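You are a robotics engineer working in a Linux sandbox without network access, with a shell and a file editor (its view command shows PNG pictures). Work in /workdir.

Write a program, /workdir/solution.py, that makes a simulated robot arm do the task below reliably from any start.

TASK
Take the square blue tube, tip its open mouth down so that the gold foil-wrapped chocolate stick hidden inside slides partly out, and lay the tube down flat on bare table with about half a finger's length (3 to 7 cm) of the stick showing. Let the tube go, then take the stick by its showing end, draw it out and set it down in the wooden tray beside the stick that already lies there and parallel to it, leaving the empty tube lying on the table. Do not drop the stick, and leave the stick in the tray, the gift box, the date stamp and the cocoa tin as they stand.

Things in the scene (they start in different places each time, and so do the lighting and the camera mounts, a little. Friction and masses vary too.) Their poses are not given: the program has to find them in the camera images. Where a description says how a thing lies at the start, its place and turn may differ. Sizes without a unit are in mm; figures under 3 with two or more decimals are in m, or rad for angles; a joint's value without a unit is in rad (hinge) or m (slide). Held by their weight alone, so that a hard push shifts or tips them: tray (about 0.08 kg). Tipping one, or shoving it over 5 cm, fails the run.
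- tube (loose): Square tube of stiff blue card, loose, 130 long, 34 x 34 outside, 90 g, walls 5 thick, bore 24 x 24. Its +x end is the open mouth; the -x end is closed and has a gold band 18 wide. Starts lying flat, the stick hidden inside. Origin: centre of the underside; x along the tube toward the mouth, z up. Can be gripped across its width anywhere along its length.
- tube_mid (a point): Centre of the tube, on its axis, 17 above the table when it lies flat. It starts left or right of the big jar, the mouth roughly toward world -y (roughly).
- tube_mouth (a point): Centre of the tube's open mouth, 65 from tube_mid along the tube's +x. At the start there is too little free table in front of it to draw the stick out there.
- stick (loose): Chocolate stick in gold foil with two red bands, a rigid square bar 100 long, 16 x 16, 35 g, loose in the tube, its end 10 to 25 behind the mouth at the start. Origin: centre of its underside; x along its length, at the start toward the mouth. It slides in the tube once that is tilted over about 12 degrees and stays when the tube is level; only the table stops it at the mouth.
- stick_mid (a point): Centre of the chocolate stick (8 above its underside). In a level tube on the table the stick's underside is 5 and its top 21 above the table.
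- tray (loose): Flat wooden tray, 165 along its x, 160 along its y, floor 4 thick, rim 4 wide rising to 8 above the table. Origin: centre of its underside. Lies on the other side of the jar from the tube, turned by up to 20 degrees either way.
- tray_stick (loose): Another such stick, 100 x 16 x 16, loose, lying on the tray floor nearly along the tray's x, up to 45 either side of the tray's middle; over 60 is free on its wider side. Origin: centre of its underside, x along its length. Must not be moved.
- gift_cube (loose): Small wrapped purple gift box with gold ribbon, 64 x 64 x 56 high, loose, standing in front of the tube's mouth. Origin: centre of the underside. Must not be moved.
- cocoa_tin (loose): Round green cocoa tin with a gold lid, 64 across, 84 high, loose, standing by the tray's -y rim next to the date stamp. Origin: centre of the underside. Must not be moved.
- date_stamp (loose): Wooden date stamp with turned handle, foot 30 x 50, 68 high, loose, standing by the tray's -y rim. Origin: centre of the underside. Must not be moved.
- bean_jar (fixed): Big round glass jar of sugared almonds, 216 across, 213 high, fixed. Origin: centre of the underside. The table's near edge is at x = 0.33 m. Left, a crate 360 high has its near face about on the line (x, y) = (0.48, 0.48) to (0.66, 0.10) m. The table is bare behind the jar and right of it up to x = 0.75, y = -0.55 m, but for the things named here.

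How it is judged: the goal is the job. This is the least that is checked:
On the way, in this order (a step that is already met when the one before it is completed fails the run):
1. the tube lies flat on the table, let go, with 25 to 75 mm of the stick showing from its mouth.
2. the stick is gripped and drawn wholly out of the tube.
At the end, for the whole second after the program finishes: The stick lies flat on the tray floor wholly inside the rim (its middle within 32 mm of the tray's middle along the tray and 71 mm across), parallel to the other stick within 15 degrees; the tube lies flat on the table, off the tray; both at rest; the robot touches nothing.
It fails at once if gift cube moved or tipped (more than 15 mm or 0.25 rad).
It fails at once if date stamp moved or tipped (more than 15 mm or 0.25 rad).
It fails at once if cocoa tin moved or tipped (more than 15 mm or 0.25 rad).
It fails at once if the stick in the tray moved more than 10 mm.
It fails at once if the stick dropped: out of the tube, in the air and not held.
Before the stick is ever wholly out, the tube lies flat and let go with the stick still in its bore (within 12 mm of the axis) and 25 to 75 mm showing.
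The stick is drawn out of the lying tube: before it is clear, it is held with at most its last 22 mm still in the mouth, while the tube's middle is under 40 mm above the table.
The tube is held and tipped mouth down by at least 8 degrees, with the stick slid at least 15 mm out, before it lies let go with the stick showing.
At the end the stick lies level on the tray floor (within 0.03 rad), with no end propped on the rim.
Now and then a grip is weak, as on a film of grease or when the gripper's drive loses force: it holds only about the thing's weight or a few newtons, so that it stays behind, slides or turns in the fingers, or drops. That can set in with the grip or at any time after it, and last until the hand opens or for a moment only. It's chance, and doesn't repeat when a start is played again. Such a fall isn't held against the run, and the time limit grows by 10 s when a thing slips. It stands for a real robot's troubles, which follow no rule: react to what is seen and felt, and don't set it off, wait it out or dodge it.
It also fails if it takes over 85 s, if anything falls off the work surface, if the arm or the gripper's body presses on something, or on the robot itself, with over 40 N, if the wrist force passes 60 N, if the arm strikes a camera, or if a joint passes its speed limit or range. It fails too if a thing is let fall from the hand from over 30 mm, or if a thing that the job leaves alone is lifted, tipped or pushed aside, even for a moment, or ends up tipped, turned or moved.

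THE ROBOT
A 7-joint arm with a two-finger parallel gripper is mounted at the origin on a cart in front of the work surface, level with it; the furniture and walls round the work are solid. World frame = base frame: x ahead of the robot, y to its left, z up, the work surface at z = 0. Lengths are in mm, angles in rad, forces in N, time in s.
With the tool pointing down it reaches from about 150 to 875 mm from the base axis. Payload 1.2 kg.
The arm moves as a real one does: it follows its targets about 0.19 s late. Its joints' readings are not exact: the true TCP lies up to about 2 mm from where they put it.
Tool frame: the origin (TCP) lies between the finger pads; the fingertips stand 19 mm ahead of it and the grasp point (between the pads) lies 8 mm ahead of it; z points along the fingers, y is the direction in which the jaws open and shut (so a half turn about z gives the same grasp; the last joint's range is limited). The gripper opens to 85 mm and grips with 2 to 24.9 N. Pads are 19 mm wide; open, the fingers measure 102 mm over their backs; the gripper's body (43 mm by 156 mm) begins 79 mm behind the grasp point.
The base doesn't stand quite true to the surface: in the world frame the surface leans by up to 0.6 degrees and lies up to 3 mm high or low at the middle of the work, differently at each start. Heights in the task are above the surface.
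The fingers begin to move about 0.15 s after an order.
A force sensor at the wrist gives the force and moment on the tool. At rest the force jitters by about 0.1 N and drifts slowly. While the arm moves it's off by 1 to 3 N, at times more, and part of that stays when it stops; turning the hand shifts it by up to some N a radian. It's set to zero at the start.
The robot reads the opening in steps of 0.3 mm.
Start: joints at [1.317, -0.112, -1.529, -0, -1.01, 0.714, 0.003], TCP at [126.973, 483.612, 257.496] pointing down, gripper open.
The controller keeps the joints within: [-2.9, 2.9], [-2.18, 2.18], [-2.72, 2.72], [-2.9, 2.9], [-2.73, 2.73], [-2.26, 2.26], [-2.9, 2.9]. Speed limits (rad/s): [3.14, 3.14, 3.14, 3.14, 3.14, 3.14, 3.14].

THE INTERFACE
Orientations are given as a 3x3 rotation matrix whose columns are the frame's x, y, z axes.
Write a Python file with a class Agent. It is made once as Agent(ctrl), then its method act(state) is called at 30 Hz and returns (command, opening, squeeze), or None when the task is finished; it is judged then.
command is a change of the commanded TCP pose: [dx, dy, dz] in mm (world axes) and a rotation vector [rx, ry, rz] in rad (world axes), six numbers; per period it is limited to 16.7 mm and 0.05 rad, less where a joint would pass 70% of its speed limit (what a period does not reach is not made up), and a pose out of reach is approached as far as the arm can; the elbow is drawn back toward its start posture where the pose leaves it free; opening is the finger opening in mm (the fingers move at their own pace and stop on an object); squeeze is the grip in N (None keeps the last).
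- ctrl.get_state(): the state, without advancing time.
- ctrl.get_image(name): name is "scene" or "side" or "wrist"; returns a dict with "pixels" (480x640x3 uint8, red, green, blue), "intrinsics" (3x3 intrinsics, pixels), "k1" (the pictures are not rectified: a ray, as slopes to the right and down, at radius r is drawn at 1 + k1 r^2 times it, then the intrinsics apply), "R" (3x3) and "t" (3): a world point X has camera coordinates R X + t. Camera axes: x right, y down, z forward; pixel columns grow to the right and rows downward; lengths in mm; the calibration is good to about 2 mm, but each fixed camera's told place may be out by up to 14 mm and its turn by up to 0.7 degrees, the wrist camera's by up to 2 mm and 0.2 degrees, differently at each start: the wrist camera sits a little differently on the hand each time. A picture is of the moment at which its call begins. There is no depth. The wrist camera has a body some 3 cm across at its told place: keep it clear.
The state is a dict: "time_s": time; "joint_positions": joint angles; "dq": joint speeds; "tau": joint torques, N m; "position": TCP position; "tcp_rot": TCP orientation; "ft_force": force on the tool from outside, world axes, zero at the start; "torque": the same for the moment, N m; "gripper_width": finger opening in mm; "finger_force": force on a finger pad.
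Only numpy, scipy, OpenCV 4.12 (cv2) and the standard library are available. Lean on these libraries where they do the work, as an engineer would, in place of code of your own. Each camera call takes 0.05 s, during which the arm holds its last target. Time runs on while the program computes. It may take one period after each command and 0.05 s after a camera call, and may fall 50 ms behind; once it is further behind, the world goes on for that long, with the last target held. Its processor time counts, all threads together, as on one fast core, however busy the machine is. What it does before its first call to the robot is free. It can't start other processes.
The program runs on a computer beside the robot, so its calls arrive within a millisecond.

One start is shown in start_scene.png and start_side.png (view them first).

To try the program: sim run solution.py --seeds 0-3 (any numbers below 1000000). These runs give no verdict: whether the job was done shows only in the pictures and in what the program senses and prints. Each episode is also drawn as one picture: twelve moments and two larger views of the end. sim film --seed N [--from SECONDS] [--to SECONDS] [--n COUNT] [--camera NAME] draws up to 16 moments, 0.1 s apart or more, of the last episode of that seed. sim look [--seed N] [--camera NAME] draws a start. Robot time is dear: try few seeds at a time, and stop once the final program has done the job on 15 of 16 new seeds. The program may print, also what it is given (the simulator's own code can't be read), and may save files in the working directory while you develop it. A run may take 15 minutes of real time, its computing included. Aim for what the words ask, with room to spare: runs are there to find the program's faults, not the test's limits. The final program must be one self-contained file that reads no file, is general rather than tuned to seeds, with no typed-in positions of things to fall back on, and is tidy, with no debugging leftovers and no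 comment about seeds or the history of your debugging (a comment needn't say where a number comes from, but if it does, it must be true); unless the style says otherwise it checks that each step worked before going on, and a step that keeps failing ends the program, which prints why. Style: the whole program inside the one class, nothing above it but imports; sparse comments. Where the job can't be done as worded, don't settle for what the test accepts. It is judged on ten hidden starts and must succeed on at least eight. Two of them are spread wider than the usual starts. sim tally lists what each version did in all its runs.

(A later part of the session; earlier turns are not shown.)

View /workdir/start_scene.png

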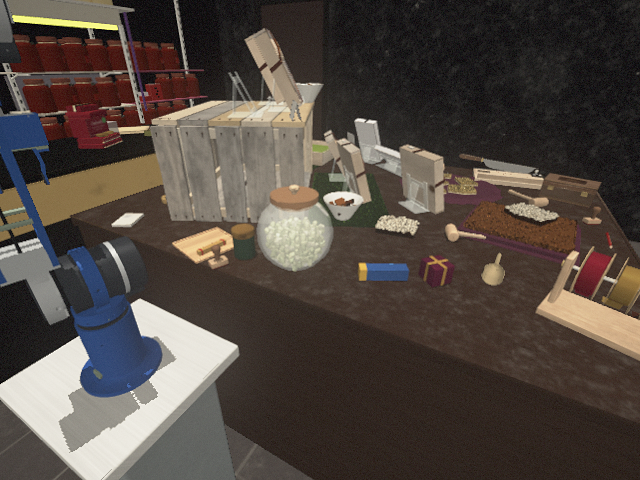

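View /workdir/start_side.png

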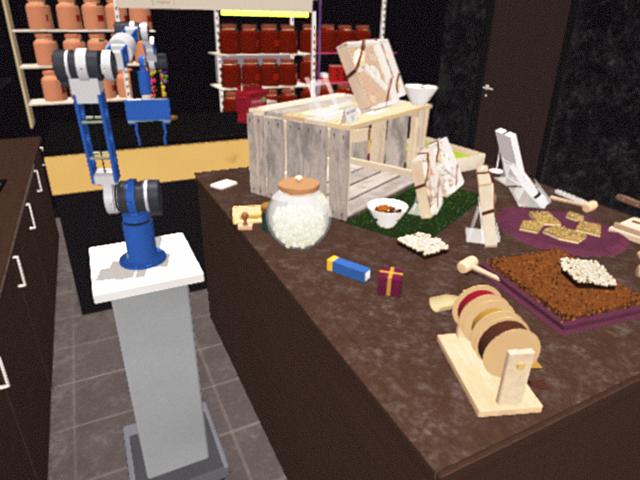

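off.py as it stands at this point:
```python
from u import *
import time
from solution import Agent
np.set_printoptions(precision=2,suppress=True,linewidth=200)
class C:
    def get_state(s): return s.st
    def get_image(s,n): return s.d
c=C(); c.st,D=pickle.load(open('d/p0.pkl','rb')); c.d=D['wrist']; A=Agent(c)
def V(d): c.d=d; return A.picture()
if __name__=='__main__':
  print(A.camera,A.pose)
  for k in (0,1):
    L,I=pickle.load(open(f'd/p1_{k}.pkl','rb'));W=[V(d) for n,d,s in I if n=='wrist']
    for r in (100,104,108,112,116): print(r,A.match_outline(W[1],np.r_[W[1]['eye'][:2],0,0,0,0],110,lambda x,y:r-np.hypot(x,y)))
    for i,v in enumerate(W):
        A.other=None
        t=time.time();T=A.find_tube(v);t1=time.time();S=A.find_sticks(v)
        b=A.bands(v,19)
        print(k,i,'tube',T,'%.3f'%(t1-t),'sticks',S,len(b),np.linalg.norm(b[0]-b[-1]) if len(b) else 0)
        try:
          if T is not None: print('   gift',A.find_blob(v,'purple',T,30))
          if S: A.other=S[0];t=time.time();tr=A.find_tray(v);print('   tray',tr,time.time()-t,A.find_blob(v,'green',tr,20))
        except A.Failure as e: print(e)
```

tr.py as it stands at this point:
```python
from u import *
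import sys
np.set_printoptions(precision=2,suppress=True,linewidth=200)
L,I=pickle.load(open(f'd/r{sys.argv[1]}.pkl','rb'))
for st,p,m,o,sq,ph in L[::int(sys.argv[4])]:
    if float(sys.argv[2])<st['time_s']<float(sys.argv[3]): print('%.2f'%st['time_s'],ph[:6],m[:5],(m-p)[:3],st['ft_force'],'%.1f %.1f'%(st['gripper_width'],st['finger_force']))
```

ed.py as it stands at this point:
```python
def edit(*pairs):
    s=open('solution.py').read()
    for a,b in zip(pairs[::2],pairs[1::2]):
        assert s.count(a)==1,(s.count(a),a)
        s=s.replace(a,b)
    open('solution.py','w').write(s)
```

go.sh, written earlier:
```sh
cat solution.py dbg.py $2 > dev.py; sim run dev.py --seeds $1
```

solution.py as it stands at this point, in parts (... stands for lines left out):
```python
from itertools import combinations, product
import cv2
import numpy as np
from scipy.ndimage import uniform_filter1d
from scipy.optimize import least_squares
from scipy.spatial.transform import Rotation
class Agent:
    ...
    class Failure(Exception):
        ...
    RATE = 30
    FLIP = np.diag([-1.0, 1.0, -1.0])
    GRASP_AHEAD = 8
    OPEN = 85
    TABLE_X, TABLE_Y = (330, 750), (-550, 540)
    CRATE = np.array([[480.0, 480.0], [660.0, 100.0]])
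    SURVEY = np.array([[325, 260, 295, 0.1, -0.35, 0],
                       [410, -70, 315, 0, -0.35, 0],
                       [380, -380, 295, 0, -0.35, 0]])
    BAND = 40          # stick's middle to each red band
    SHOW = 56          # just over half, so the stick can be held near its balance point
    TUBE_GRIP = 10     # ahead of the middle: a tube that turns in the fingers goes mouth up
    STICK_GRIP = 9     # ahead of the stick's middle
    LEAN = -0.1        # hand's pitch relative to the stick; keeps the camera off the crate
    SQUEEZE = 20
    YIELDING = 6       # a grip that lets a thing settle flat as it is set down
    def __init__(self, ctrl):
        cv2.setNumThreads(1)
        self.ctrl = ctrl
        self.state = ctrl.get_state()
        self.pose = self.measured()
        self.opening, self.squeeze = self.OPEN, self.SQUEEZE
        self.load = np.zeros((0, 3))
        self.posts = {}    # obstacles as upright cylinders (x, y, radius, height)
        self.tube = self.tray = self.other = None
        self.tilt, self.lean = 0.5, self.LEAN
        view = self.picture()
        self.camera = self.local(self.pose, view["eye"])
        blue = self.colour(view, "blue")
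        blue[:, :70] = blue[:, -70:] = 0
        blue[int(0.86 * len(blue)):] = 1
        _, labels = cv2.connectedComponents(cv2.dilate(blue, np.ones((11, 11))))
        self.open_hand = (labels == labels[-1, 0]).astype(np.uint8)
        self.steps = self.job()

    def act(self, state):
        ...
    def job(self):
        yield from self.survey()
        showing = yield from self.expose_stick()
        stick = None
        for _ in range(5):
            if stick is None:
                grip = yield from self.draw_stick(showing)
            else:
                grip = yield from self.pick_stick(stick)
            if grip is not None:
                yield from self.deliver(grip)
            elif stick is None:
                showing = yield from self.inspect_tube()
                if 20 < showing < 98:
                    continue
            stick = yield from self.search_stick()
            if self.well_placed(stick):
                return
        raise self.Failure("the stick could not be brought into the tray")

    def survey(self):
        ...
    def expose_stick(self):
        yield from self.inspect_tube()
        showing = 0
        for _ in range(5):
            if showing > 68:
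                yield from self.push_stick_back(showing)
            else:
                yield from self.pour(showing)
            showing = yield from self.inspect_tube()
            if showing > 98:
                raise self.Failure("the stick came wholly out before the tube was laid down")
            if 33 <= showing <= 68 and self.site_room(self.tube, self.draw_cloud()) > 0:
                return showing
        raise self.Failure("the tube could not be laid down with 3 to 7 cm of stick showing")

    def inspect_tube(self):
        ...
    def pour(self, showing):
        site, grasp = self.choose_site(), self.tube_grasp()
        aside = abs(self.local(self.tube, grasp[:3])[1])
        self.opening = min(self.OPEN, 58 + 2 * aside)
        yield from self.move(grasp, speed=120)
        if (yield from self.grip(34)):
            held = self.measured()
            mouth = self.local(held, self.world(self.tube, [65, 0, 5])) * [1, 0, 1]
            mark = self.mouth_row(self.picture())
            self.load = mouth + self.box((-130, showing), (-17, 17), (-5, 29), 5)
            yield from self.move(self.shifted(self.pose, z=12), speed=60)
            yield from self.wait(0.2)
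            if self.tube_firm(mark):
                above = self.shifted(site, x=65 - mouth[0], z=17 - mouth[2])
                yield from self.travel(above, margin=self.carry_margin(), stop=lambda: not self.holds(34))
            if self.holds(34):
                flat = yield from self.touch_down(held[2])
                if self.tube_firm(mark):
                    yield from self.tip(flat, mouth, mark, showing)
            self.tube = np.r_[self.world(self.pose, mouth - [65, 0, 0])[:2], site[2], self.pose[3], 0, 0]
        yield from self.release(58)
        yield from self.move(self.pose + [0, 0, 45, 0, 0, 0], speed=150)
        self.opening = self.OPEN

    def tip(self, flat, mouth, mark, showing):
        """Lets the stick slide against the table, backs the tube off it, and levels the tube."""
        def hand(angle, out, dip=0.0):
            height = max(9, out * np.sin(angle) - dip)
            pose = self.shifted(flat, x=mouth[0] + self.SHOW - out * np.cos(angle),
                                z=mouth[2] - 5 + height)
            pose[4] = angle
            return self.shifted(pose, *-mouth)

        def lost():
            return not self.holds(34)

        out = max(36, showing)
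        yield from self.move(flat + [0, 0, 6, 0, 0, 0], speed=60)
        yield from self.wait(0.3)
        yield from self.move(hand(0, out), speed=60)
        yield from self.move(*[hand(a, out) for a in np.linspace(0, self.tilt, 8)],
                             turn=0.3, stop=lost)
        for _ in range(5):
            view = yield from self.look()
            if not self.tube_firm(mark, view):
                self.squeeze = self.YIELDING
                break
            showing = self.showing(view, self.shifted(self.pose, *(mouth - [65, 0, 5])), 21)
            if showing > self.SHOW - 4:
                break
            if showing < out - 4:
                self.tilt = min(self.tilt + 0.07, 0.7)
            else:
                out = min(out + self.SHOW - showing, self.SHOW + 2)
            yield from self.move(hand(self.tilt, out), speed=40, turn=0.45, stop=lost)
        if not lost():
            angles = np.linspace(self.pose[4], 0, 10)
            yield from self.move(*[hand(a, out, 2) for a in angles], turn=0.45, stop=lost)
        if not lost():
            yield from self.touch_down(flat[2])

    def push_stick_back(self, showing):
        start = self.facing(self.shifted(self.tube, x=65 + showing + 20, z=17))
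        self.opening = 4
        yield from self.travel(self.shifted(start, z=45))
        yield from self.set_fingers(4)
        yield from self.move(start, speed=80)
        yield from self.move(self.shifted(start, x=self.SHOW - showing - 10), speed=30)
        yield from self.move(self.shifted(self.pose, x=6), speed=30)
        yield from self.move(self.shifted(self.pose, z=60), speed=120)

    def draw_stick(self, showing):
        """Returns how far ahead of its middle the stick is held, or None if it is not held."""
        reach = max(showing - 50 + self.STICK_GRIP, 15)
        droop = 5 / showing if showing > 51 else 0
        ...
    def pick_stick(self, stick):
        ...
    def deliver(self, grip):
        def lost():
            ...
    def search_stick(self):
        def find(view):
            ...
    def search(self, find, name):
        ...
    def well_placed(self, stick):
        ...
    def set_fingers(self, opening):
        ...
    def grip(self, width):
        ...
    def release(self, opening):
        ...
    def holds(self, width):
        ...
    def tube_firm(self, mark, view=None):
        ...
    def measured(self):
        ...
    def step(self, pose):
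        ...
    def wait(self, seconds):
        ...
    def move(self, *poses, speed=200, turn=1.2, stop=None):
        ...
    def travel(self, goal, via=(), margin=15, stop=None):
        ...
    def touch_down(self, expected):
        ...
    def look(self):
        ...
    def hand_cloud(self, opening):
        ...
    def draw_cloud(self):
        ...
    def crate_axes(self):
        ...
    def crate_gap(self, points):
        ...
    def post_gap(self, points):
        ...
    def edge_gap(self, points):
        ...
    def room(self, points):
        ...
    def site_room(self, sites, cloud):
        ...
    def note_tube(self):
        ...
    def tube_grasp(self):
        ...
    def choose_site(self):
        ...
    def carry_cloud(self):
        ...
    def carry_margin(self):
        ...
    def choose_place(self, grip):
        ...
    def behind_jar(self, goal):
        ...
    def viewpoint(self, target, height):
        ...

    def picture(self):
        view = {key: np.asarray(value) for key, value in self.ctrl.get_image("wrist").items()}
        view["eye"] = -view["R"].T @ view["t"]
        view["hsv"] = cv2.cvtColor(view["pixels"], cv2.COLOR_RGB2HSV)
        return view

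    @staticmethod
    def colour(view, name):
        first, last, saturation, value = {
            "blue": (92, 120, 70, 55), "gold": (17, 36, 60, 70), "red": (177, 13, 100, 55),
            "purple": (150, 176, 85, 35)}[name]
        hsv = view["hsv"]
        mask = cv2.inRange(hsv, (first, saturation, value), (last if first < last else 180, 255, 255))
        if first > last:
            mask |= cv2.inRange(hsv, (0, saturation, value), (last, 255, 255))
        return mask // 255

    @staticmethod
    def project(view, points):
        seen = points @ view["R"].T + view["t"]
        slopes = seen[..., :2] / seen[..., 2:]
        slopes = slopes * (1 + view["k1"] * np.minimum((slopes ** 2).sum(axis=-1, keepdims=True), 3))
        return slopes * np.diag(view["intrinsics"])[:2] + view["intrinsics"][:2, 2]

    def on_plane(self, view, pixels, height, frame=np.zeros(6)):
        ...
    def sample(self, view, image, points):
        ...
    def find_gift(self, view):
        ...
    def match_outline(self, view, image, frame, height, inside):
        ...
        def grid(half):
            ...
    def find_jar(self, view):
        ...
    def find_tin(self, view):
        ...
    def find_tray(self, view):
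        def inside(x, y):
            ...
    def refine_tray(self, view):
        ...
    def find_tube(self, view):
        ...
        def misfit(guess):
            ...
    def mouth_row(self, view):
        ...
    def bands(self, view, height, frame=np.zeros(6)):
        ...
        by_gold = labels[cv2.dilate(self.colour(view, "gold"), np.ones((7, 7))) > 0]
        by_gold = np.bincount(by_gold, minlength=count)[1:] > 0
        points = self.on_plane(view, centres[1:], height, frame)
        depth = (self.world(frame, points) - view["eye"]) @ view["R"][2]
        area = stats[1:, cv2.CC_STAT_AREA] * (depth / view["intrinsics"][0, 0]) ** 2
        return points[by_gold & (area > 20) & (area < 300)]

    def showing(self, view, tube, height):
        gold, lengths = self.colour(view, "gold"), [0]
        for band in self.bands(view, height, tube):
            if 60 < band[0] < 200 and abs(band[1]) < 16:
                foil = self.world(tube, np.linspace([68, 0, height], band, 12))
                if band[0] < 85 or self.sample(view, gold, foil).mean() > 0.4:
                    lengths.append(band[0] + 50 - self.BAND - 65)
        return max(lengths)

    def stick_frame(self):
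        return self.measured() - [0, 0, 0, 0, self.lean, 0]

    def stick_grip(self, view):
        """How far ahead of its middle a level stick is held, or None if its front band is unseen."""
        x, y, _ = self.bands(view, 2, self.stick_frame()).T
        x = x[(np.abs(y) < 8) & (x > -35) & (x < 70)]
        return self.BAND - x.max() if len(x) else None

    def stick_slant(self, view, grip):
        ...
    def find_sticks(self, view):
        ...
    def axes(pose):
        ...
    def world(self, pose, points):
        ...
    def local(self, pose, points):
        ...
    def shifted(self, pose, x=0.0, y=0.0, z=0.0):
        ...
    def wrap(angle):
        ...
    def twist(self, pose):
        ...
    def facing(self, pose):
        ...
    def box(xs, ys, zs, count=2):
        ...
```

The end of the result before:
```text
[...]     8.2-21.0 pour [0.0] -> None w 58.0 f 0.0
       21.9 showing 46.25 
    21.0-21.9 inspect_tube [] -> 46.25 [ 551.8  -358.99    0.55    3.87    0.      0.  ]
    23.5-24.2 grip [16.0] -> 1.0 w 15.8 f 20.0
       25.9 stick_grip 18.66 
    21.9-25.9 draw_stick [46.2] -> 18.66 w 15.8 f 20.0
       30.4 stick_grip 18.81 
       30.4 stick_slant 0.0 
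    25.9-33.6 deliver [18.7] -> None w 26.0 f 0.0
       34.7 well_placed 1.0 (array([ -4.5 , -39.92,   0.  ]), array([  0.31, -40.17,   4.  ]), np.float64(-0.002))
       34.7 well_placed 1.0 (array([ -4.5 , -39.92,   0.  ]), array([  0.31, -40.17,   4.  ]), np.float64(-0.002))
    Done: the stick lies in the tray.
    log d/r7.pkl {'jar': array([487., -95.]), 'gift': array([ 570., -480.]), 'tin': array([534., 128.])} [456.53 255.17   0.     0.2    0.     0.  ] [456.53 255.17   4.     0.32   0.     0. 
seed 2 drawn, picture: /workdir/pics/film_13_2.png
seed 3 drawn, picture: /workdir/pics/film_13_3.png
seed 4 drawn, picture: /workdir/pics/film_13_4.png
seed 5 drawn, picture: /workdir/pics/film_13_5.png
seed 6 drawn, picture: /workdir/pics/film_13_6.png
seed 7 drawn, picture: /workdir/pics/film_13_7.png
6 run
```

```bash
cd /workdir; python3 - <<'E'
from off import *
O=[]
for n,ts in ((8,(22.9,23.9,31.1,40.5)),(9,(17.5,22.1,57.4,65.5)),(7,(17.3,21.9,1.9,34.7))):
    L,I=pickle.load(open(f'd/r{n}.pkl','rb'))
    for t in ts:
        i=min(I,key=lambda i:abs(i[0]-t));v=V(i[2]);im=v['pixels'][...,::-1].copy()
        for p in A.project(v,A.bands(v,17)): cv2.circle(im,tuple(p.astype(int)),4,(0,255,0))
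        O.append(im[:,80:560])
cv2.imwrite('m.png',np.vstack([np.hstack(O[k:k+4]) for k in (0,4,8)]))
E
```

View /workdir/m.png

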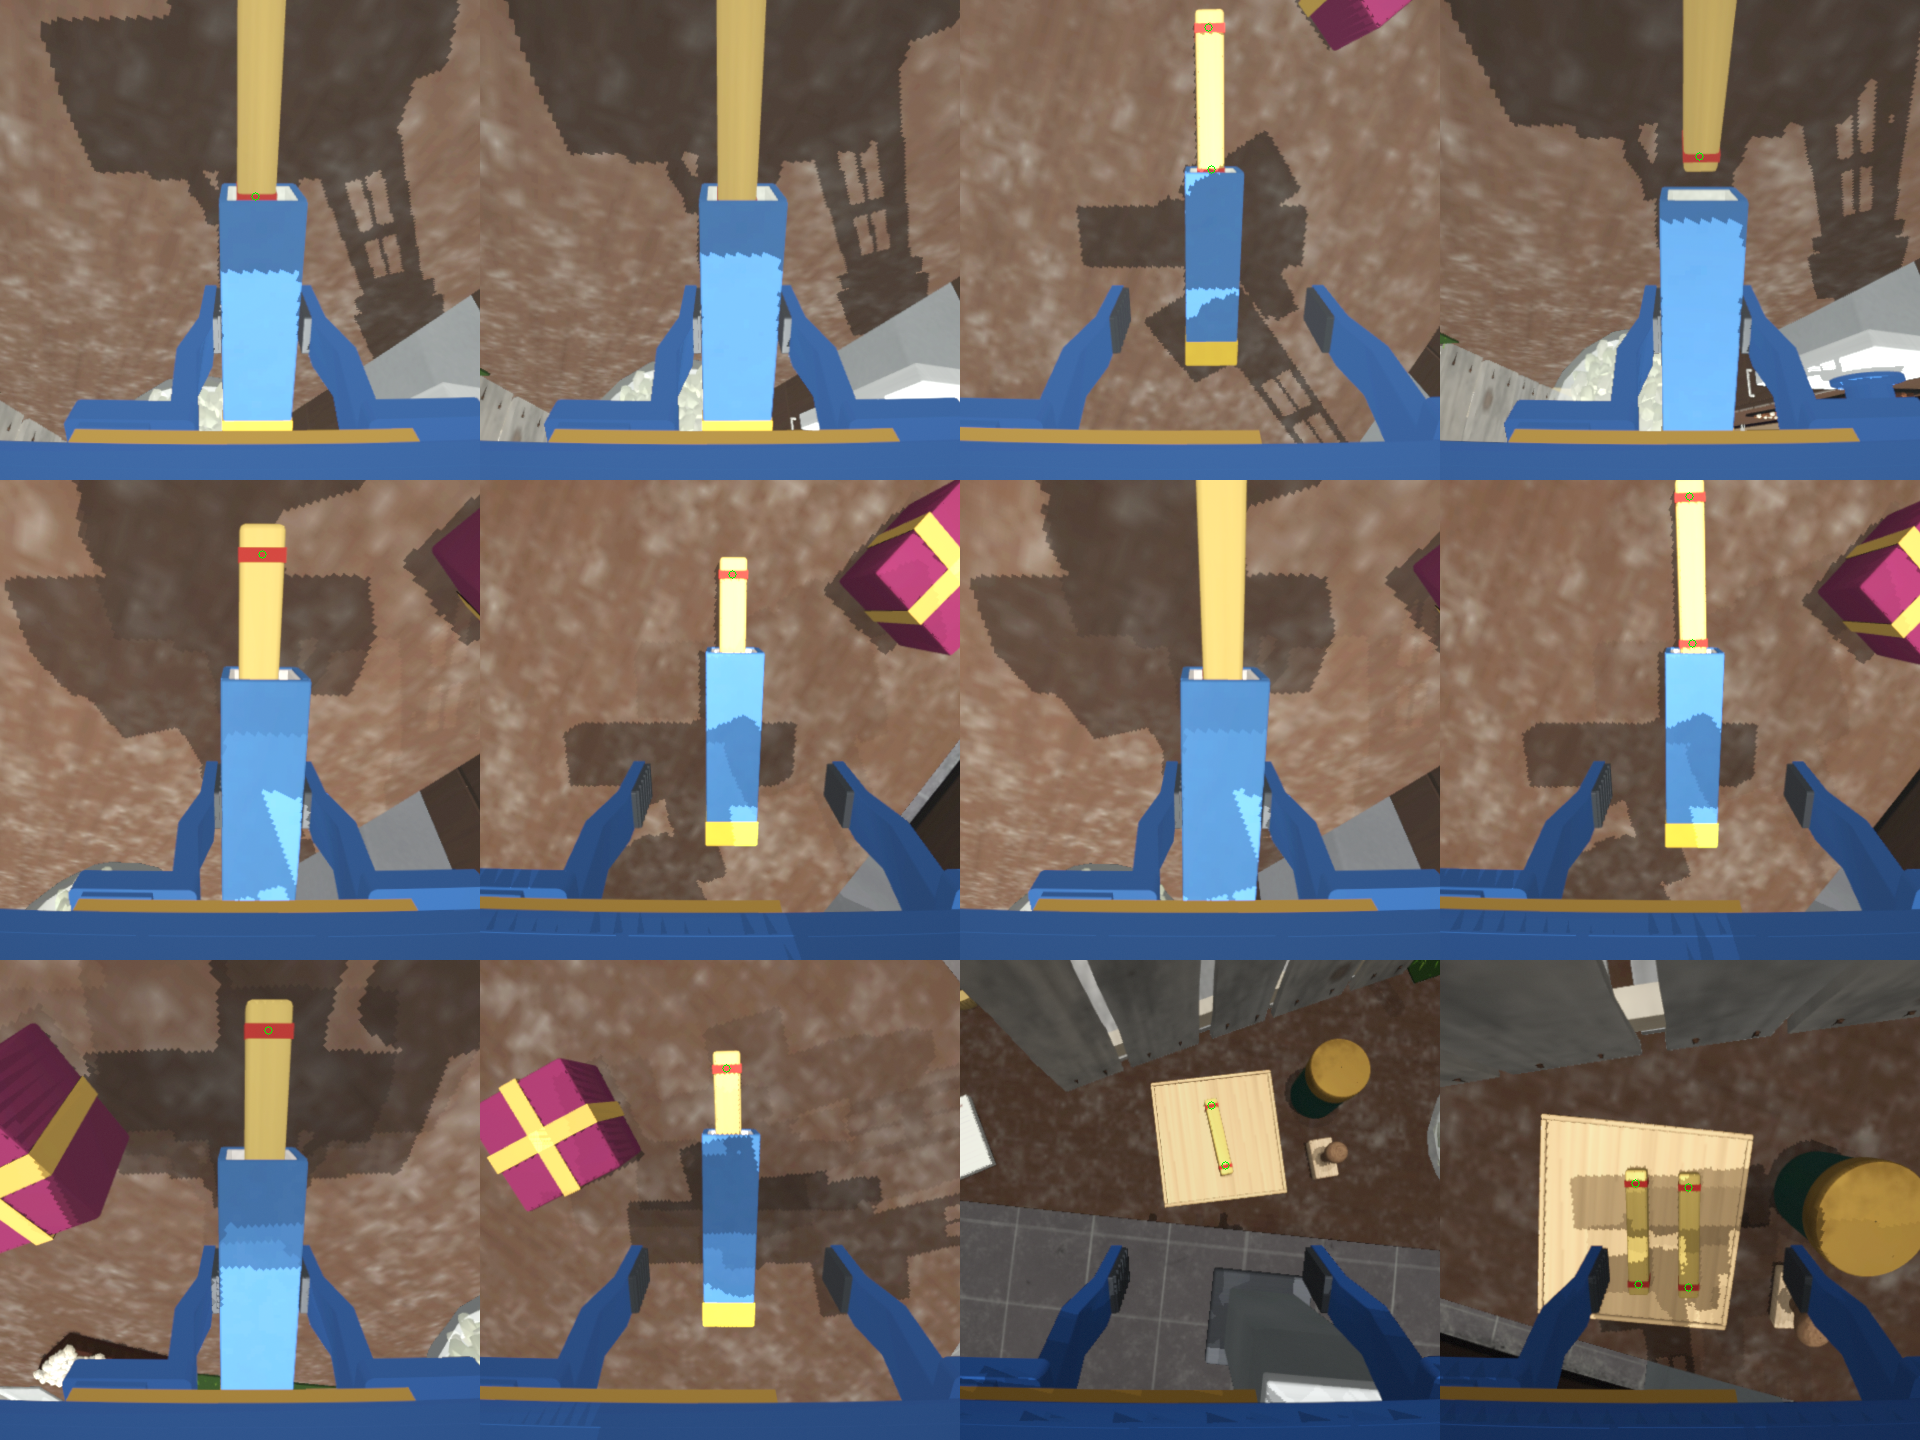

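```bash
cd /workdir; a=$(sim film --seed 3 --from 21.2 --to 22.7 --n 16 --camera wrist | grep -o '/work.*png'); b=$(sim film --seed 28 --from 16.0 --to 17.5 --n 16 --camera wrist| grep -o '/work.*png'); c=$(sim film --seed 7 --from 15.6 --to 17.1 --n 16 --camera wrist| grep -o '/work.*png'); cp $a m.png; cp $b m2.png; cp $c m3.png; python3 tr.py 8 21.1 22.8 3;  python3 tr.py 7 15.5 20 3; python3 tr.py 8 9.5 11.5 3
```

View /workdir/m.png

View /workdir/m2.png

View /workdir/m3.png

```text
21.17 tip [ 536.96 -369.58   37.58   -1.2     0.09] [-0.34  1.76 -2.9 ] [-0.03 -1.02 -1.46] 34.0 20.0
21.27 tip [ 537.08 -370.07   39.11   -1.2     0.11] [-0.53  2.09 -2.92] [-0.34 -0.51 -2.03] 34.0 20.0
21.37 tip [ 537.24 -370.58   40.65   -1.2     0.14] [-0.73  2.48 -3.03] [-0.54 -0.77 -1.81] 34.0 20.0
21.47 tip [ 537.46 -371.15   42.25   -1.2     0.17] [-0.89  2.87 -3.23] [-0.45 -0.3  -1.49] 34.0 20.0
21.57 tip [ 537.68 -371.84   43.95   -1.2     0.2 ] [-1.08  3.22 -3.54] [-0.78 -0.76 -1.3 ] 34.0 20.0
21.67 tip [ 537.22 -373.42   45.67   -1.2     0.23] [-1.97  2.76 -4.01] [-0.57 -0.7  -1.32] 34.0 20.0
21.77 tip [ 537.13 -374.88   47.64   -1.2     0.26] [-2.52  2.46 -4.39] [-0.15 -0.88 -1.42] 34.0 20.0
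21.87 tip [ 537.69 -375.58   49.84   -1.2     0.29] [-2.45  3.01 -4.6 ] [ 0.11 -1.15 -1.64] 34.0 20.0
21.97 tip [ 538.13 -376.62   52.16   -1.2     0.32] [-2.52  3.27 -4.64] [-0.61 -0.46 -1.74] 34.0 20.0
22.07 tip [ 538.59 -377.73   54.57   -1.2     0.35] [-2.61  3.55 -4.56] [-0.11 -0.51 -2.38] 34.0 20.0
22.17 tip [ 539.06 -378.84   56.96   -1.2     0.38] [-2.7   3.88 -4.44] [-0.44 -1.4  -2.49] 34.0 20.0
22.27 tip [ 539.53 -380.05   59.32   -1.2     0.41] [-2.75  3.98 -4.08] [-1.03 -0.56 -1.48] 34.0 20.0
22.37 tip [ 540.05 -381.33   61.53   -1.2     0.44] [-2.55  3.54 -3.11] [-0.94 -0.33 -1.73] 34.0 20.0
22.47 tip [ 540.45 -382.22   63.42   -1.2     0.47] [-2.29  2.99 -1.72] [-0.95 -0.9  -1.18] 34.0 20.0
22.57 tip [ 540.74 -382.52   64.84   -1.2     0.48] [-1.99  2.68 -0.29] [-0.57 -0.99 -1.23] 34.0 20.0
22.67 tip [ 540.83 -382.64   65.83   -1.2     0.49] [-1.91  2.57  0.69] [-0.45 -1.1  -1.2 ] 34.0 20.0
22.77 tip [ 540.88 -382.15   66.4    -1.2     0.5 ] [-1.85  3.06  1.27] [-0.22 -0.69 -1.73] 34.0 20.0
15.59 tip [ 544.83 -361.51   27.78   -2.4     0.11] [ 0.2   1.45 -4.8 ] [-2.72 -0.57 -1.37] 34.0 20.0
15.69 tip [ 543.37 -363.46   29.16   -2.4     0.13] [-0.6   0.09 -5.04] [-2.37 -1.16 -2.12] 34.0 20.0
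15.79 tip [ 542.81 -364.49   30.73   -2.4     0.16] [-0.45 -0.29 -5.22] [-1.1  -0.81 -1.54] 34.0 20.0
15.89 tip [ 542.49 -364.54   32.4    -2.4     0.19] [-0.01  0.34 -5.48] [-1.74 -0.04 -1.31] 34.0 20.0
15.99 tip [ 541.85 -365.15   34.09   -2.4     0.22] [ 0.18  0.49 -5.93] [-2.68 -0.25 -1.3 ] 34.0 20.0
16.09 tip [ 541.2  -365.68   36.01   -2.4     0.25] [ 0.39  0.74 -6.33] [-2.34 -1.01 -1.36] 34.0 20.0
16.19 tip [ 540.59 -366.36   38.11   -2.4     0.28] [ 0.72  0.91 -6.64] [-1.79 -0.16 -2.07] 34.0 20.0
16.29 tip [ 540.03 -367.29   40.35   -2.4     0.31] [ 1.14  0.87 -6.79] [-2.12 -0.58 -2.2 ] 34.0 20.0
16.39 tip [ 539.59 -368.43   42.73   -2.4     0.34] [ 1.75  0.67 -6.76] [-2.09 -0.56 -1.41] 34.0 20.0
16.49 tip [ 539.31 -370.     45.08   -2.4     0.37] [ 2.55  0.09 -6.71] [-1.52 -0.86 -1.01] 34.0 20.0
16.59 tip [ 538.25 -370.64   47.56   -2.4     0.4 ] [ 2.58  0.44 -6.42] [-2.07 -0.83 -1.6 ] 34.0 20.0
16.69 tip [ 537.43 -371.47   50.58   -2.4     0.43] [ 2.54  0.29 -4.91] [-1.3  -0.16 -1.46] 34.0 20.0
16.79 tip [ 536.79 -371.48   53.95   -2.4     0.46] [ 2.29  0.63 -2.28] [-1.68 -0.85 -1.57] 34.0 20.0
16.89 tip [ 536.15 -372.27   56.52   -2.4     0.48] [ 1.69 -0.11  0.2 ] [-1.98 -0.97 -1.44] 34.0 20.0
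16.99 tip [ 534.91 -373.29   57.05   -2.41    0.49] [ 0.44 -1.13  0.73] [-2.15 -0.88 -1.44] 34.0 20.0
17.09 tip [ 534.39 -373.72   56.65   -2.41    0.5 ] [-0.07 -1.56  0.33] [-1.7  -0.83 -1.58] 34.0 20.0
17.19 tip [ 535.4  -371.35   56.34   -2.41    0.5 ] [0.93 0.81 0.03] [-2.03 -0.85 -1.14] 34.0 20.0
17.29 tip [ 537.05 -368.83   56.06   -2.4     0.5 ] [ 2.58  3.33 -0.25] [-1.73 -1.13 -0.91] 34.0 20.0
17.44 tip [ 537.2  -368.33   55.95   -2.4     0.5 ] [0.5  0.79 0.83] [-2.2  -1.02 -1.57] 34.0 20.0
17.54 tip [ 537.2  -368.13   55.77   -2.4     0.5 ] [0.71 1.69 2.8 ] [-1.77 -0.38 -1.47] 34.0 20.0
17.64 tip [ 535.45 -369.76   54.2    -2.41    0.49] [-1.36  0.28  4.54] [-1.48 -0.69 -1.43] 34.0 20.0
17.74 tip [ 533.12 -372.7    50.8    -2.41    0.47] [-5.3  -4.12  4.62] [-1.81 -0.37 -1.57] 34.0 20.0
17.84 tip [ 531.36 -374.21   45.56   -2.42    0.44] [-8.54 -6.97  2.75] [-1.93 -1.1  -2.48] 34.0 20.0
17.94 tip [ 531.26 -370.53   39.91   -2.43    0.4 ] [-10.02  -4.54   0.16] [-1.41  0.12 -1.5 ] 34.0 20.0
18.04 tip [ 532.61 -368.93   36.8    -2.43    0.35] [-9.91 -4.06 -0.33] [-2.12 -1.39  1.96] 34.0 20.0
18.14 tip [ 533.76 -367.76   34.77   -2.43    0.31] [-9.89 -3.91 -0.01] [-2.75 -0.    1.06] 34.0 20.0
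18.24 tip [ 534.83 -366.6    32.79   -2.42    0.26] [-9.81 -3.66  0.3 ] [-1.98 -0.63  0.58] 34.0 20.0
18.34 tip [ 535.85 -365.47   30.7    -2.42    0.22] [-9.66 -3.31  0.54] [-2.74 -0.39 -0.49] 34.0 20.0
18.44 tip [ 536.85 -364.4    28.41   -2.42    0.17] [-9.39 -2.9   0.62] [-2.17 -0.99 -0.37] 34.0 20.0
18.54 tip [ 537.72 -363.39   26.1    -2.42    0.13] [-9.08 -2.4   0.49] [-2.19 -0.4  -0.15] 34.0 20.0
18.64 tip [ 538.57 -362.3    23.77   -2.41    0.09] [-8.56 -1.6  -0.45] [-1.82 -0.63 -0.97] 34.0 20.0
18.74 tip [ 539.51 -360.91   21.87   -2.41    0.05] [-7.74 -0.32 -1.74] [-2.27 -0.88 -0.93] 34.0 20.0
18.84 touch_ [ 540.64 -360.07   20.64   -2.41    0.03] [-6.62  0.51 -2.96] [-1.23  0.05 -0.17] 34.0 20.0
18.94 touch_ [ 541.55 -361.42   20.4    -2.41    0.01] [-5.71 -0.84 -3.19] [-2.32 -0.53 -0.87] 34.0 20.0
19.04 touch_ [ 542.26 -363.08   21.04   -2.41    0.  ] [-5.   -2.5  -2.55] [-1.6  -0.67 -1.7 ] 34.0 20.0
19.14 touch_ [ 542.76 -364.24   21.62   -2.41    0.  ] [-4.5  -3.67 -1.28] [-1.27 -0.92 -1.7 ] 34.0 20.0
19.24 touch_ [ 542.88 -364.85   21.87   -2.41    0.  ] [-4.38 -4.27  0.03] [-1.74 -0.44 -1.25] 34.0 20.0
19.34 touch_ [ 542.85 -365.03   21.48   -2.41    0.  ] [-4.41 -4.45  0.69] [-1.71 -0.2  -1.34] 34.0 20.0
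19.44 touch_ [ 542.88 -365.1    20.88   -2.41   -0.  ] [-4.38 -4.52  1.14] [-1.95 -0.54 -1.52] 34.0 20.0
19.54 touch_ [ 543.18 -365.31   20.29   -2.41   -0.  ] [-4.08 -4.73  1.59] [-1.92 -0.29 -1.61] 34.0 20.0
19.64 touch_ [ 543.7  -365.58   19.7    -2.41   -0.  ] [-3.56 -5.01  2.05] [-2.51 -0.4  -1.47] 34.0 20.0
19.74 touch_ [ 543.96 -365.69   19.31   -2.41   -0.  ] [-3.3  -5.12  2.71] [-2.12 -0.04  0.13] 34.0 20.0
19.84 touch_ [ 543.97 -365.73   19.26   -2.41   -0.  ] [-3.29 -5.16 -1.  ] [-2.94  0.57  3.31] 34.0 20.0
19.94 touch_ [ 543.97 -365.74   19.24   -2.41   -0.  ] [-3.29 -5.17 -1.02] [-3.61  0.68  4.85] 34.0 20.0
9.56 grip [ 505.6  -430.37   16.6    -1.46    0.  ] [-0.72  0.08 -0.81] [-0.58 -1.33  0.08] 58.0 0.0
9.66 grip [ 505.68 -430.42   16.44   -1.46    0.  ] [-0.64  0.03 -0.97] [-0.62 -1.   -0.15] 51.8 0.0
9.76 grip [ 505.71 -430.4    16.29   -1.46    0.  ] [-0.61  0.04 -1.11] [-0.56 -0.99 -0.04] 39.6 0.0
9.86 grip [ 505.94 -430.5    16.26   -1.46   -0.  ] [-0.38 -0.06 -1.15] [-0.58 -0.9   0.25] 34.0 20.0
9.96 grip [ 505.95 -430.52   16.29   -1.46   -0.  ] [-0.36 -0.07 -1.12] [-0.57 -1.16  0.  ] 34.0 20.0
10.11 pour [ 505.98 -430.48   16.1    -1.46   -0.  ] [-0.33 -0.04 -1.97] [-0.21 -0.85 -0.19] 34.0 2.9
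10.21 pour [ 505.9  -430.35   16.02   -1.46    0.  ] [-0.42  0.1  -4.72] [ 0.01 -1.11  0.03] 34.0 2.8
10.31 pour [ 505.49 -430.03   15.92   -1.46    0.  ] [-0.82  0.42 -8.83] [-0.23 -1.57 -0.11] 34.0 2.8
10.41 pour [ 504.08 -428.86   15.75   -1.46    0.  ] [ -2.23   1.58 -12.32] [-0.16 -1.19 -0.79] 34.0 2.8
10.51 pour [ 501.41 -426.91   16.68   -1.46    0.01] [ -4.91   3.54 -12.73] [-1.4  -0.62 -1.59] 34.0 20.0
10.61 pour [ 501.75 -427.17   20.36   -1.46    0.01] [-4.56  3.28 -9.05] [-0.82 -1.5  -2.03] 34.0 20.0
10.71 pour [ 504.81 -429.67   24.28   -1.46    0.  ] [-1.51  0.78 -5.13] [ 0.23 -1.25 -1.61] 34.0 20.0
10.86 pour [ 504.99 -429.87   26.64   -1.46    0.  ] [-1.92 -1.57 -2.77] [-0.45 -0.81 -1.58] 34.0 20.0
10.96 pour [ 505.07 -429.84   27.3    -1.46    0.  ] [ -4.2  -10.1   -2.11] [-0.95 -1.06 -1.6 ] 34.0 20.0
11.06 pour [ 505.89 -429.24   29.36   -1.45   -0.  ] [ -7.51 -24.5   -0.05] [-1.13 -0.7  -0.99] 34.0 20.0
11.16 pour [ 506.31 -425.68   30.82   -1.42   -0.01] [-12.41 -40.22   1.41] [-2.64 -3.17 -2.08] 34.0 20.0
11.26 pour [ 512.28 -407.56   29.92   -1.38   -0.  ] [-11.41 -40.11   0.75] [ 0.32  0.14 -1.89] 34.0 20.0
11.36 pour [ 518.18 -387.73   29.05   -1.32    0.  ] [ -8.82 -32.29   0.25] [-0.42 -0.22 -0.57] 34.0 20.0
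11.46 pour [ 524.99 -367.54   28.4    -1.26    0.  ] [ -3.55 -17.7   -0.02] [-1.29 -0.04 -1.61] 34.0 20.0
```

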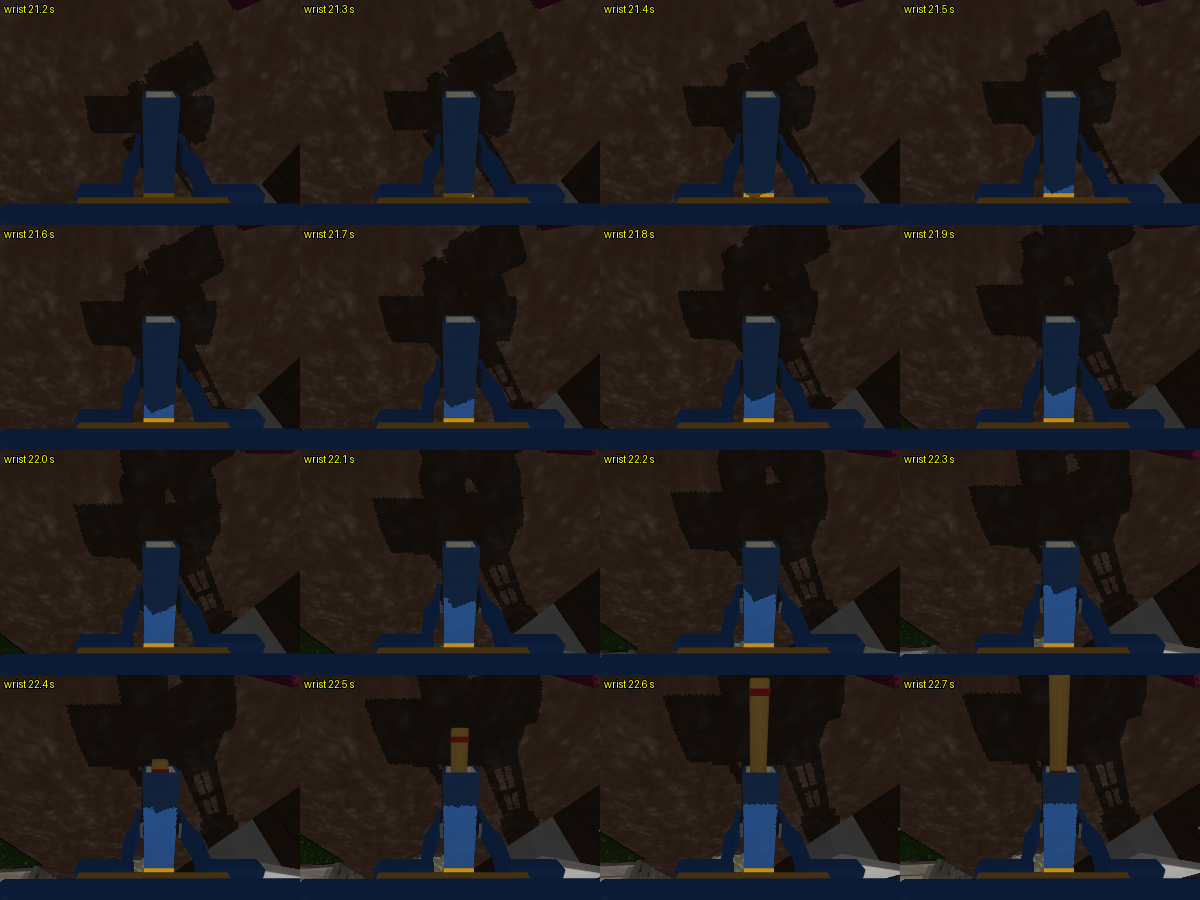

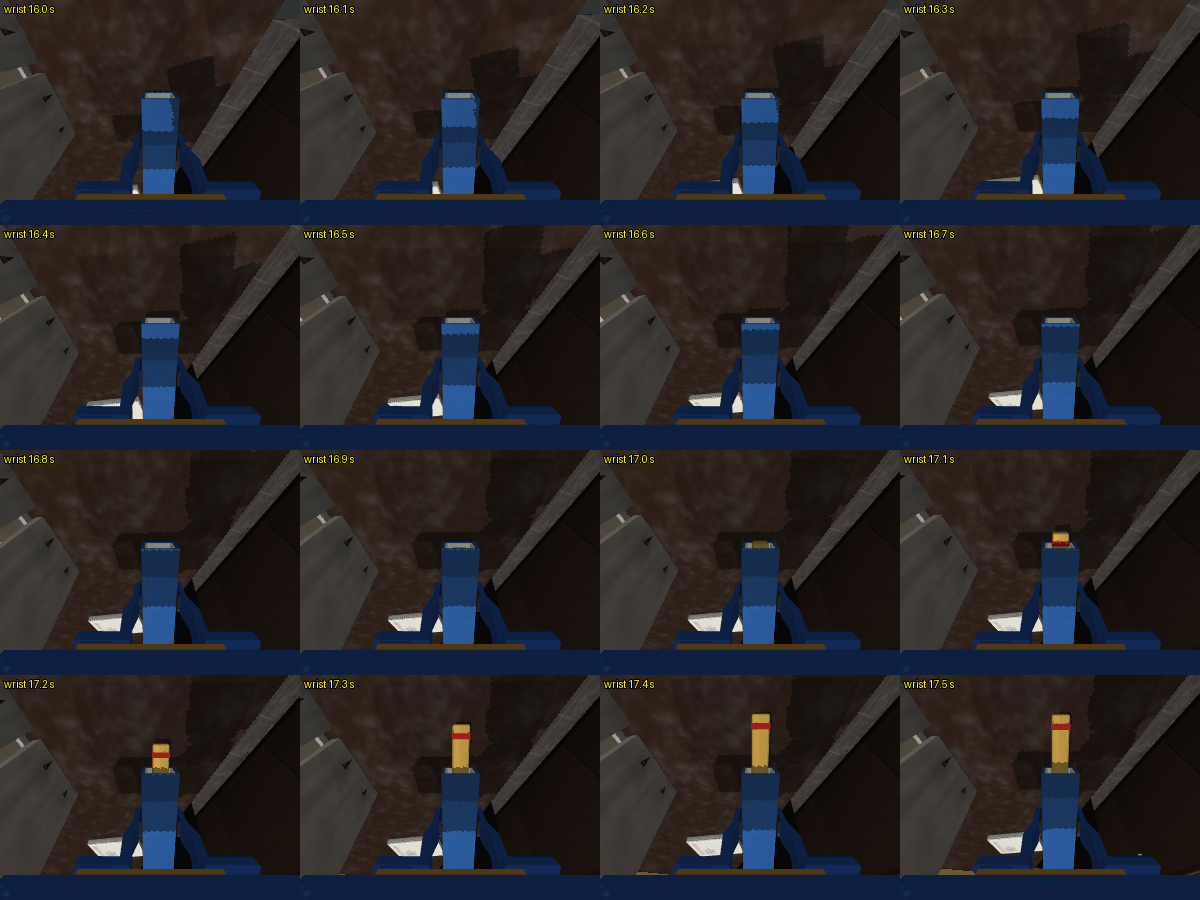

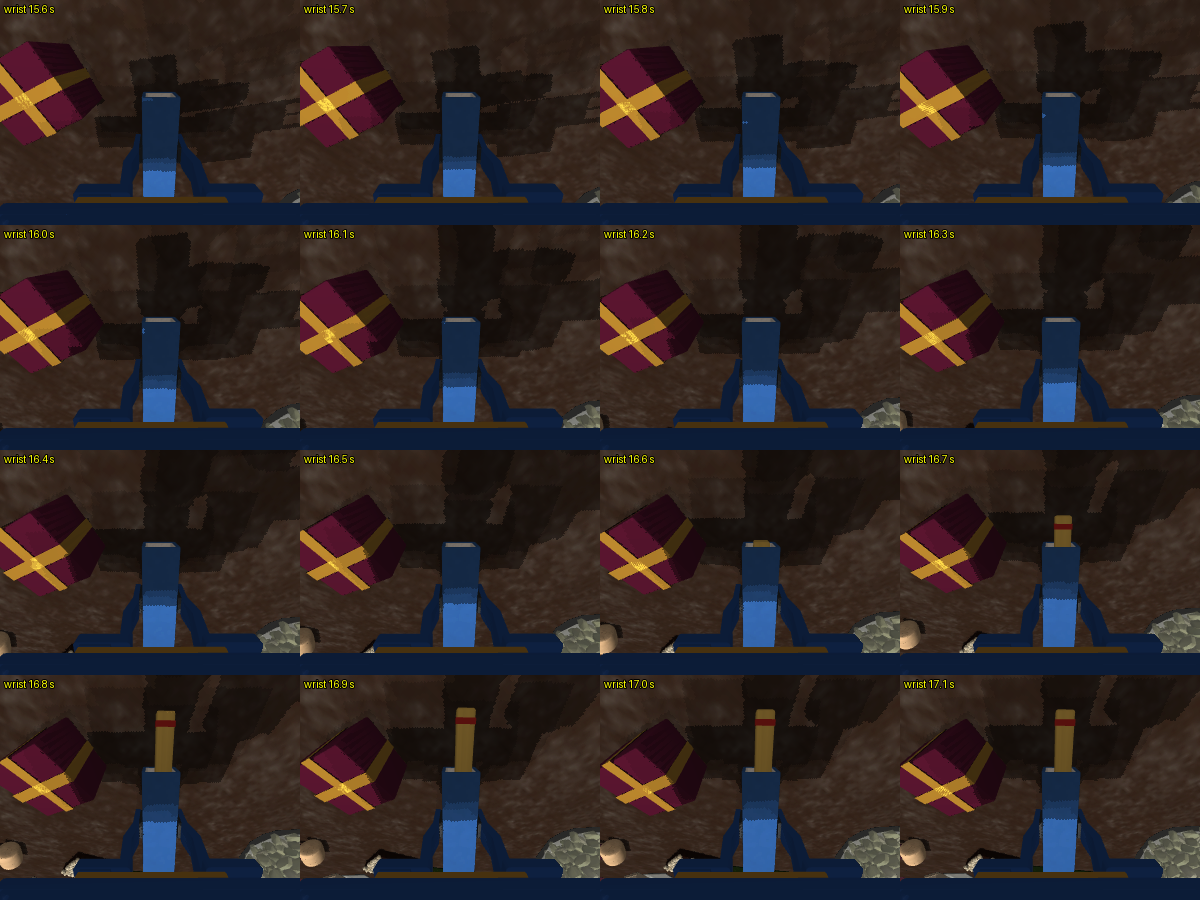

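```bash
cd /workdir; python3 - <<'E'
from ed import edit
s=open('solution.py').read()
old=s[s.index('    def tip('):s.index('    def push_stick_back')]
old2=s[s.index('    def colour('):s.index('    @staticmethod\n    def project')]
old3=s[s.index('    def showing('):s.index('    def stick_frame')]
edit(old,'''    def tip(self, flat, mouth, mark, showing):
        """Lets the stick slide against the table, backs the tube off it, and levels the tube."""
        def hand(angle):
            height = max(8.5, out * np.sin(angle) - 4)
            pose = self.shifted(flat, x=mouth[0] + ahead + out * (1 - np.cos(angle)),
                                z=mouth[2] - 5 + height)
            pose[4] = angle
            return self.shifted(pose, *-mouth)

        def lost():
            return not self.holds(34)

        def watch():
            view = self.picture()
            tube = self.shifted(self.measured(), *(mouth - [65, 0, 5]))
            return self.tube_firm(mark, view), self.showing(view, tube, 21)

        before, out, ahead, tilt, firm = showing, max(28, showing), 15, 0.17, True
        yield from self.move(flat + [0, 0, 6, 0, 0, 0], speed=60)
        yield from self.wait(0.3)
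        yield from self.move(*[hand(a) for a in np.linspace(0, tilt, 4)], speed=50, turn=0.3, stop=lost)
        # Tipped any faster, the stick gathers enough speed to skid on across the table.
        while firm and showing < before + 6 and tilt < 0.65:
            for _ in range(3):
                tilt += 0.003
                yield self.step(hand(tilt))
            firm, showing = watch()
            if before > 15 and tilt > self.tilt:
                break
        self.tilt = max(tilt, 0.3)
        for _ in range(5):
            yield from self.wait(0.5)
            firm, showing = watch()
            if not firm or showing > self.SHOW - 4:
                break
            back = min(self.SHOW - showing, 18)
            out, ahead = max(out, showing + back), ahead - back
            yield from self.move(hand(tilt), speed=25, stop=lost)
        if not firm:
            self.squeeze = self.YIELDING
        out = max(out, min(showing, self.SHOW))
        yield from self.move(*[hand(a) for a in np.linspace(tilt - 0.06, 0, 10)], turn=0.25, stop=lost)
        if not lost():
            yield from self.touch_down(flat[2])

''',
'if self.tube_firm(mark):\n                    yield from self.tip','if showing < 40 and self.tube_firm(mark):\n                    yield from self.tip',
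'self.tilt, self.lean = 0.5, self.LEAN','self.tilt, self.lean = 0.35, self.LEAN',
old2,'''    def colour(view, name):
        ranges = {"blue": [((92, 70, 55), (120, 255, 255)), ((85, 30, 240), (110, 255, 255))],
                  "gold": [((17, 60, 70), (36, 255, 255)), ((0, 0, 248), (36, 60, 255))],
                  "red": [((177, 100, 55), (180, 255, 255)), ((0, 100, 55), (13, 255, 255))],
                  "purple": [((150, 85, 35), (176, 255, 255))]}[name]
        return np.max([cv2.inRange(view["hsv"], *limits) for limits in ranges], axis=0) // 255

''',
old3,'''    def showing(self, view, tube, height):
        """Length of stick beyond the mouth, from the band that ends the run of foil."""
        def foil(start, end):
            return self.sample(view, gold, self.world(tube, np.linspace(start, end, 12))).mean()

        gold, mouth = self.colour(view, "gold"), np.array([65, 0, height])
        bands = [band for band in self.bands(view, height, tube) if 60 < band[0] < 200
                 and abs(band[1]) < 16 and (band[0] < 85 or foil(mouth, band) > 0.4)]
        last = max(bands, key=lambda band: band[0], default=mouth)
        length = last[0] - 65 + 50 - self.BAND if bands else 0
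        runs_on = foil(last + [20, 0, 0], last + [45, 0, 0]) > 0.8 and length < 40
        return length + 2 * self.BAND * runs_on

''')
E
python3 - <<'E'
from off import *
for n in range(1,10):
    L,I=pickle.load(open(f'd/r{n}.pkl','rb'));c.st=I[0][3];c.d=I[0][2];B=Agent(c);o=[]
    for t,ph,d,st in I:
        if ph=='inspect_tube': v=V(d);T=B.find_tube(v);o.append((round(T[2],1),round(B.showing(v,T,17),1)))
    print(n,np.array(o).tolist())
E
cat > f.sh <<'E'
grep -v -E 'touch_down|survey|choose_place|search_stick|mouth_row|printed|drawn|pour| tip |showing 0.0' o.txt | cut -c1-170 | uniq
E
sh go.sh 3,5,7 > o.txt; sh f.sh
```

```text
1 [[0.7, 0.0], [0.5, 39.6], [0.9, 38.4]]
2 [[6.2, 0.0], [7.2, 54.5]]
3 [[3.4, 0.0], [3.4, 55.6], [2.8, 55.8]]
4 [[2.2, 0.0], [2.5, 53.9]]
5 [[1.5, 0.0], [2.5, 50.0]]
6 [[5.9, 0.0], [6.2, 58.9]]
7 [[1.7, 0.0], [1.2, 46.5]]
8 [[-1.6, 0.0], [-1.1, 0.0], [-0.6, 86.6], [4.5, 95.0], [5.1, 92.4], [5.2, 91.9]]
9 [[-3.4, 0.0], [-2.9, 53.1], [-3.3, 57.7], [-3.2, 65.5], [-3.0, 92.4], [2.6, 96.9]]
seed 3: ran (40.05 s, 0.17 s of it while the program computed)
  peaks (forces smoothed over 0.04 s; joint_speed as a share of its limit): {'wrist_N': 8.29, 'joint_speed': 0.49}
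    5.5-8.1 inspect_tube [] -> 0.0 [ 505.21 -420.5    -1.43    4.82    0.      0.  ]
       8.1 choose_site [ 525.   -340.     -1.43   -1.2     0.      0.  ] 
    9.2-10.0 grip [34.0] -> 1.0 w 34.0 f 19.9
       17.8 showing 13.06 
       18.3 showing 27.39 
       19.9 showing 43.48 
       21.2 showing 56.07 
       25.9 showing 57.44 
    25.0-25.9 inspect_tube [] -> 57.44 [ 518.68 -326.21   -0.93    5.08    0.      0.  ]
    27.4-28.2 grip [16.0] -> 1.0 w 15.8 f 20.0
       29.6 stick_grip 8.18 
    25.9-29.6 draw_stick [57.4] -> 8.18 w 15.8 f 20.0
       33.9 stick_grip 8.29 
       33.9 stick_slant 0.0 
    29.6-37.6 deliver [8.2] -> None w 26.0 f 0.0
       38.7 well_placed 1.0 (array([ -4.31, -40.18,   0.  ]), array([ -3.91, -19.98,   4.  ]), np.float64(0.003))
    Done: the stick lies in the tray.
    log d/r10.pkl {'jar': array([485., -95.]), 'gift': array([ 526., -560.]), 'tin': array([457.,  62.])} [432.6  214.64   0.    -0.25   0.     0.  ] [439.43 233.54   4. 
seed 5: ran (39.81 s, 0.19 s of it while the program computed)
  peaks (forces smoothed over 0.04 s; joint_speed as a share of its limit): {'wrist_N': 8.32, 'joint_speed': 0.49}
    5.4-8.4 inspect_tube [] -> 0.0 [ 479.29 -392.32   -3.21    4.41    0.      0.  ]
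       8.4 choose_site [ 480.   -355.     -3.21   -1.08    0.      0.  ] 
    9.6-10.3 grip [34.0] -> 1.0 w 34.0 f 20.0
       18.0 showing 9.4 
       18.6 showing 30.63 
       20.1 showing 47.11 
       21.3 showing 56.06 
       25.9 showing 57.09 
    25.0-25.9 inspect_tube [] -> 57.09 [ 473.13 -345.57   -2.56    5.2     0.      0.  ]
    27.4-28.2 grip [16.0] -> 1.0 w 15.8 f 20.0
       29.6 stick_grip 8.28 
    25.9-29.6 draw_stick [57.1] -> 8.28 w 15.8 f 20.0
       34.0 stick_grip 8.23 
       34.0 stick_slant 0.0 
    29.6-37.4 deliver [8.3] -> None w 26.0 f 0.0
       38.5 well_placed 1.0 (array([-12.08, -42.14,   0.  ]), array([-2.08, -6.14,  4.  ]), np.float64(0.001))
    Done: the stick lies in the tray.
    log d/r11.pkl {'jar': array([489., -96.]), 'gift': array([ 448., -525.]), 'tin': array([456., 102.])} [454.13 247.03   0.    -0.34   0.     0.  ] [475.71 277.53   4. 
seed 7: ran (40.25 s, 0.22 s of it while the program computed)
  peaks (forces smoothed over 0.04 s; joint_speed as a share of its limit): {'wrist_N': 6.25, 'joint_speed': 0.53}
    5.3-8.2 inspect_tube [] -> 0.0 [ 573.97 -334.87    1.85    4.66    0.      0.  ]
       8.2 choose_site [ 570.   -340.      1.85   -2.41    0.      0.  ] 
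    9.3-10.1 grip [34.0] -> 1.0 w 34.0 f 20.0
       18.6 showing 24.82 
       19.1 showing 25.96 
       20.6 showing 42.55 
       22.0 showing 55.67 
       26.8 showing 55.76 
    25.9-26.8 inspect_tube [] -> 55.76 [ 581.55 -330.33    2.08    3.87    0.      0.  ]
    28.4-29.1 grip [16.0] -> 1.0 w 15.8 f 20.0
       30.6 stick_grip 7.78 
    26.8-30.6 draw_stick [55.8] -> 7.78 w 15.8 f 20.0
       34.8 stick_grip 7.82 
       34.8 stick_slant 0.0 
    30.6-37.8 deliver [7.8] -> None w 26.0 f 0.0
       38.9 well_placed 1.0 (array([ -4.03, -40.16,   0.  ]), array([  0.81, -40.35,   4.  ]), np.float64(0.004))
    Done: the stick lies in the tray.
    log d/r12.pkl {'jar': array([487., -95.]), 'gift': array([ 570., -480.]), 'tin': array([534., 128.])} [456.83 255.19   0.     0.2    0.     0.  ] [456.83 255.19   4. 
3 run
```

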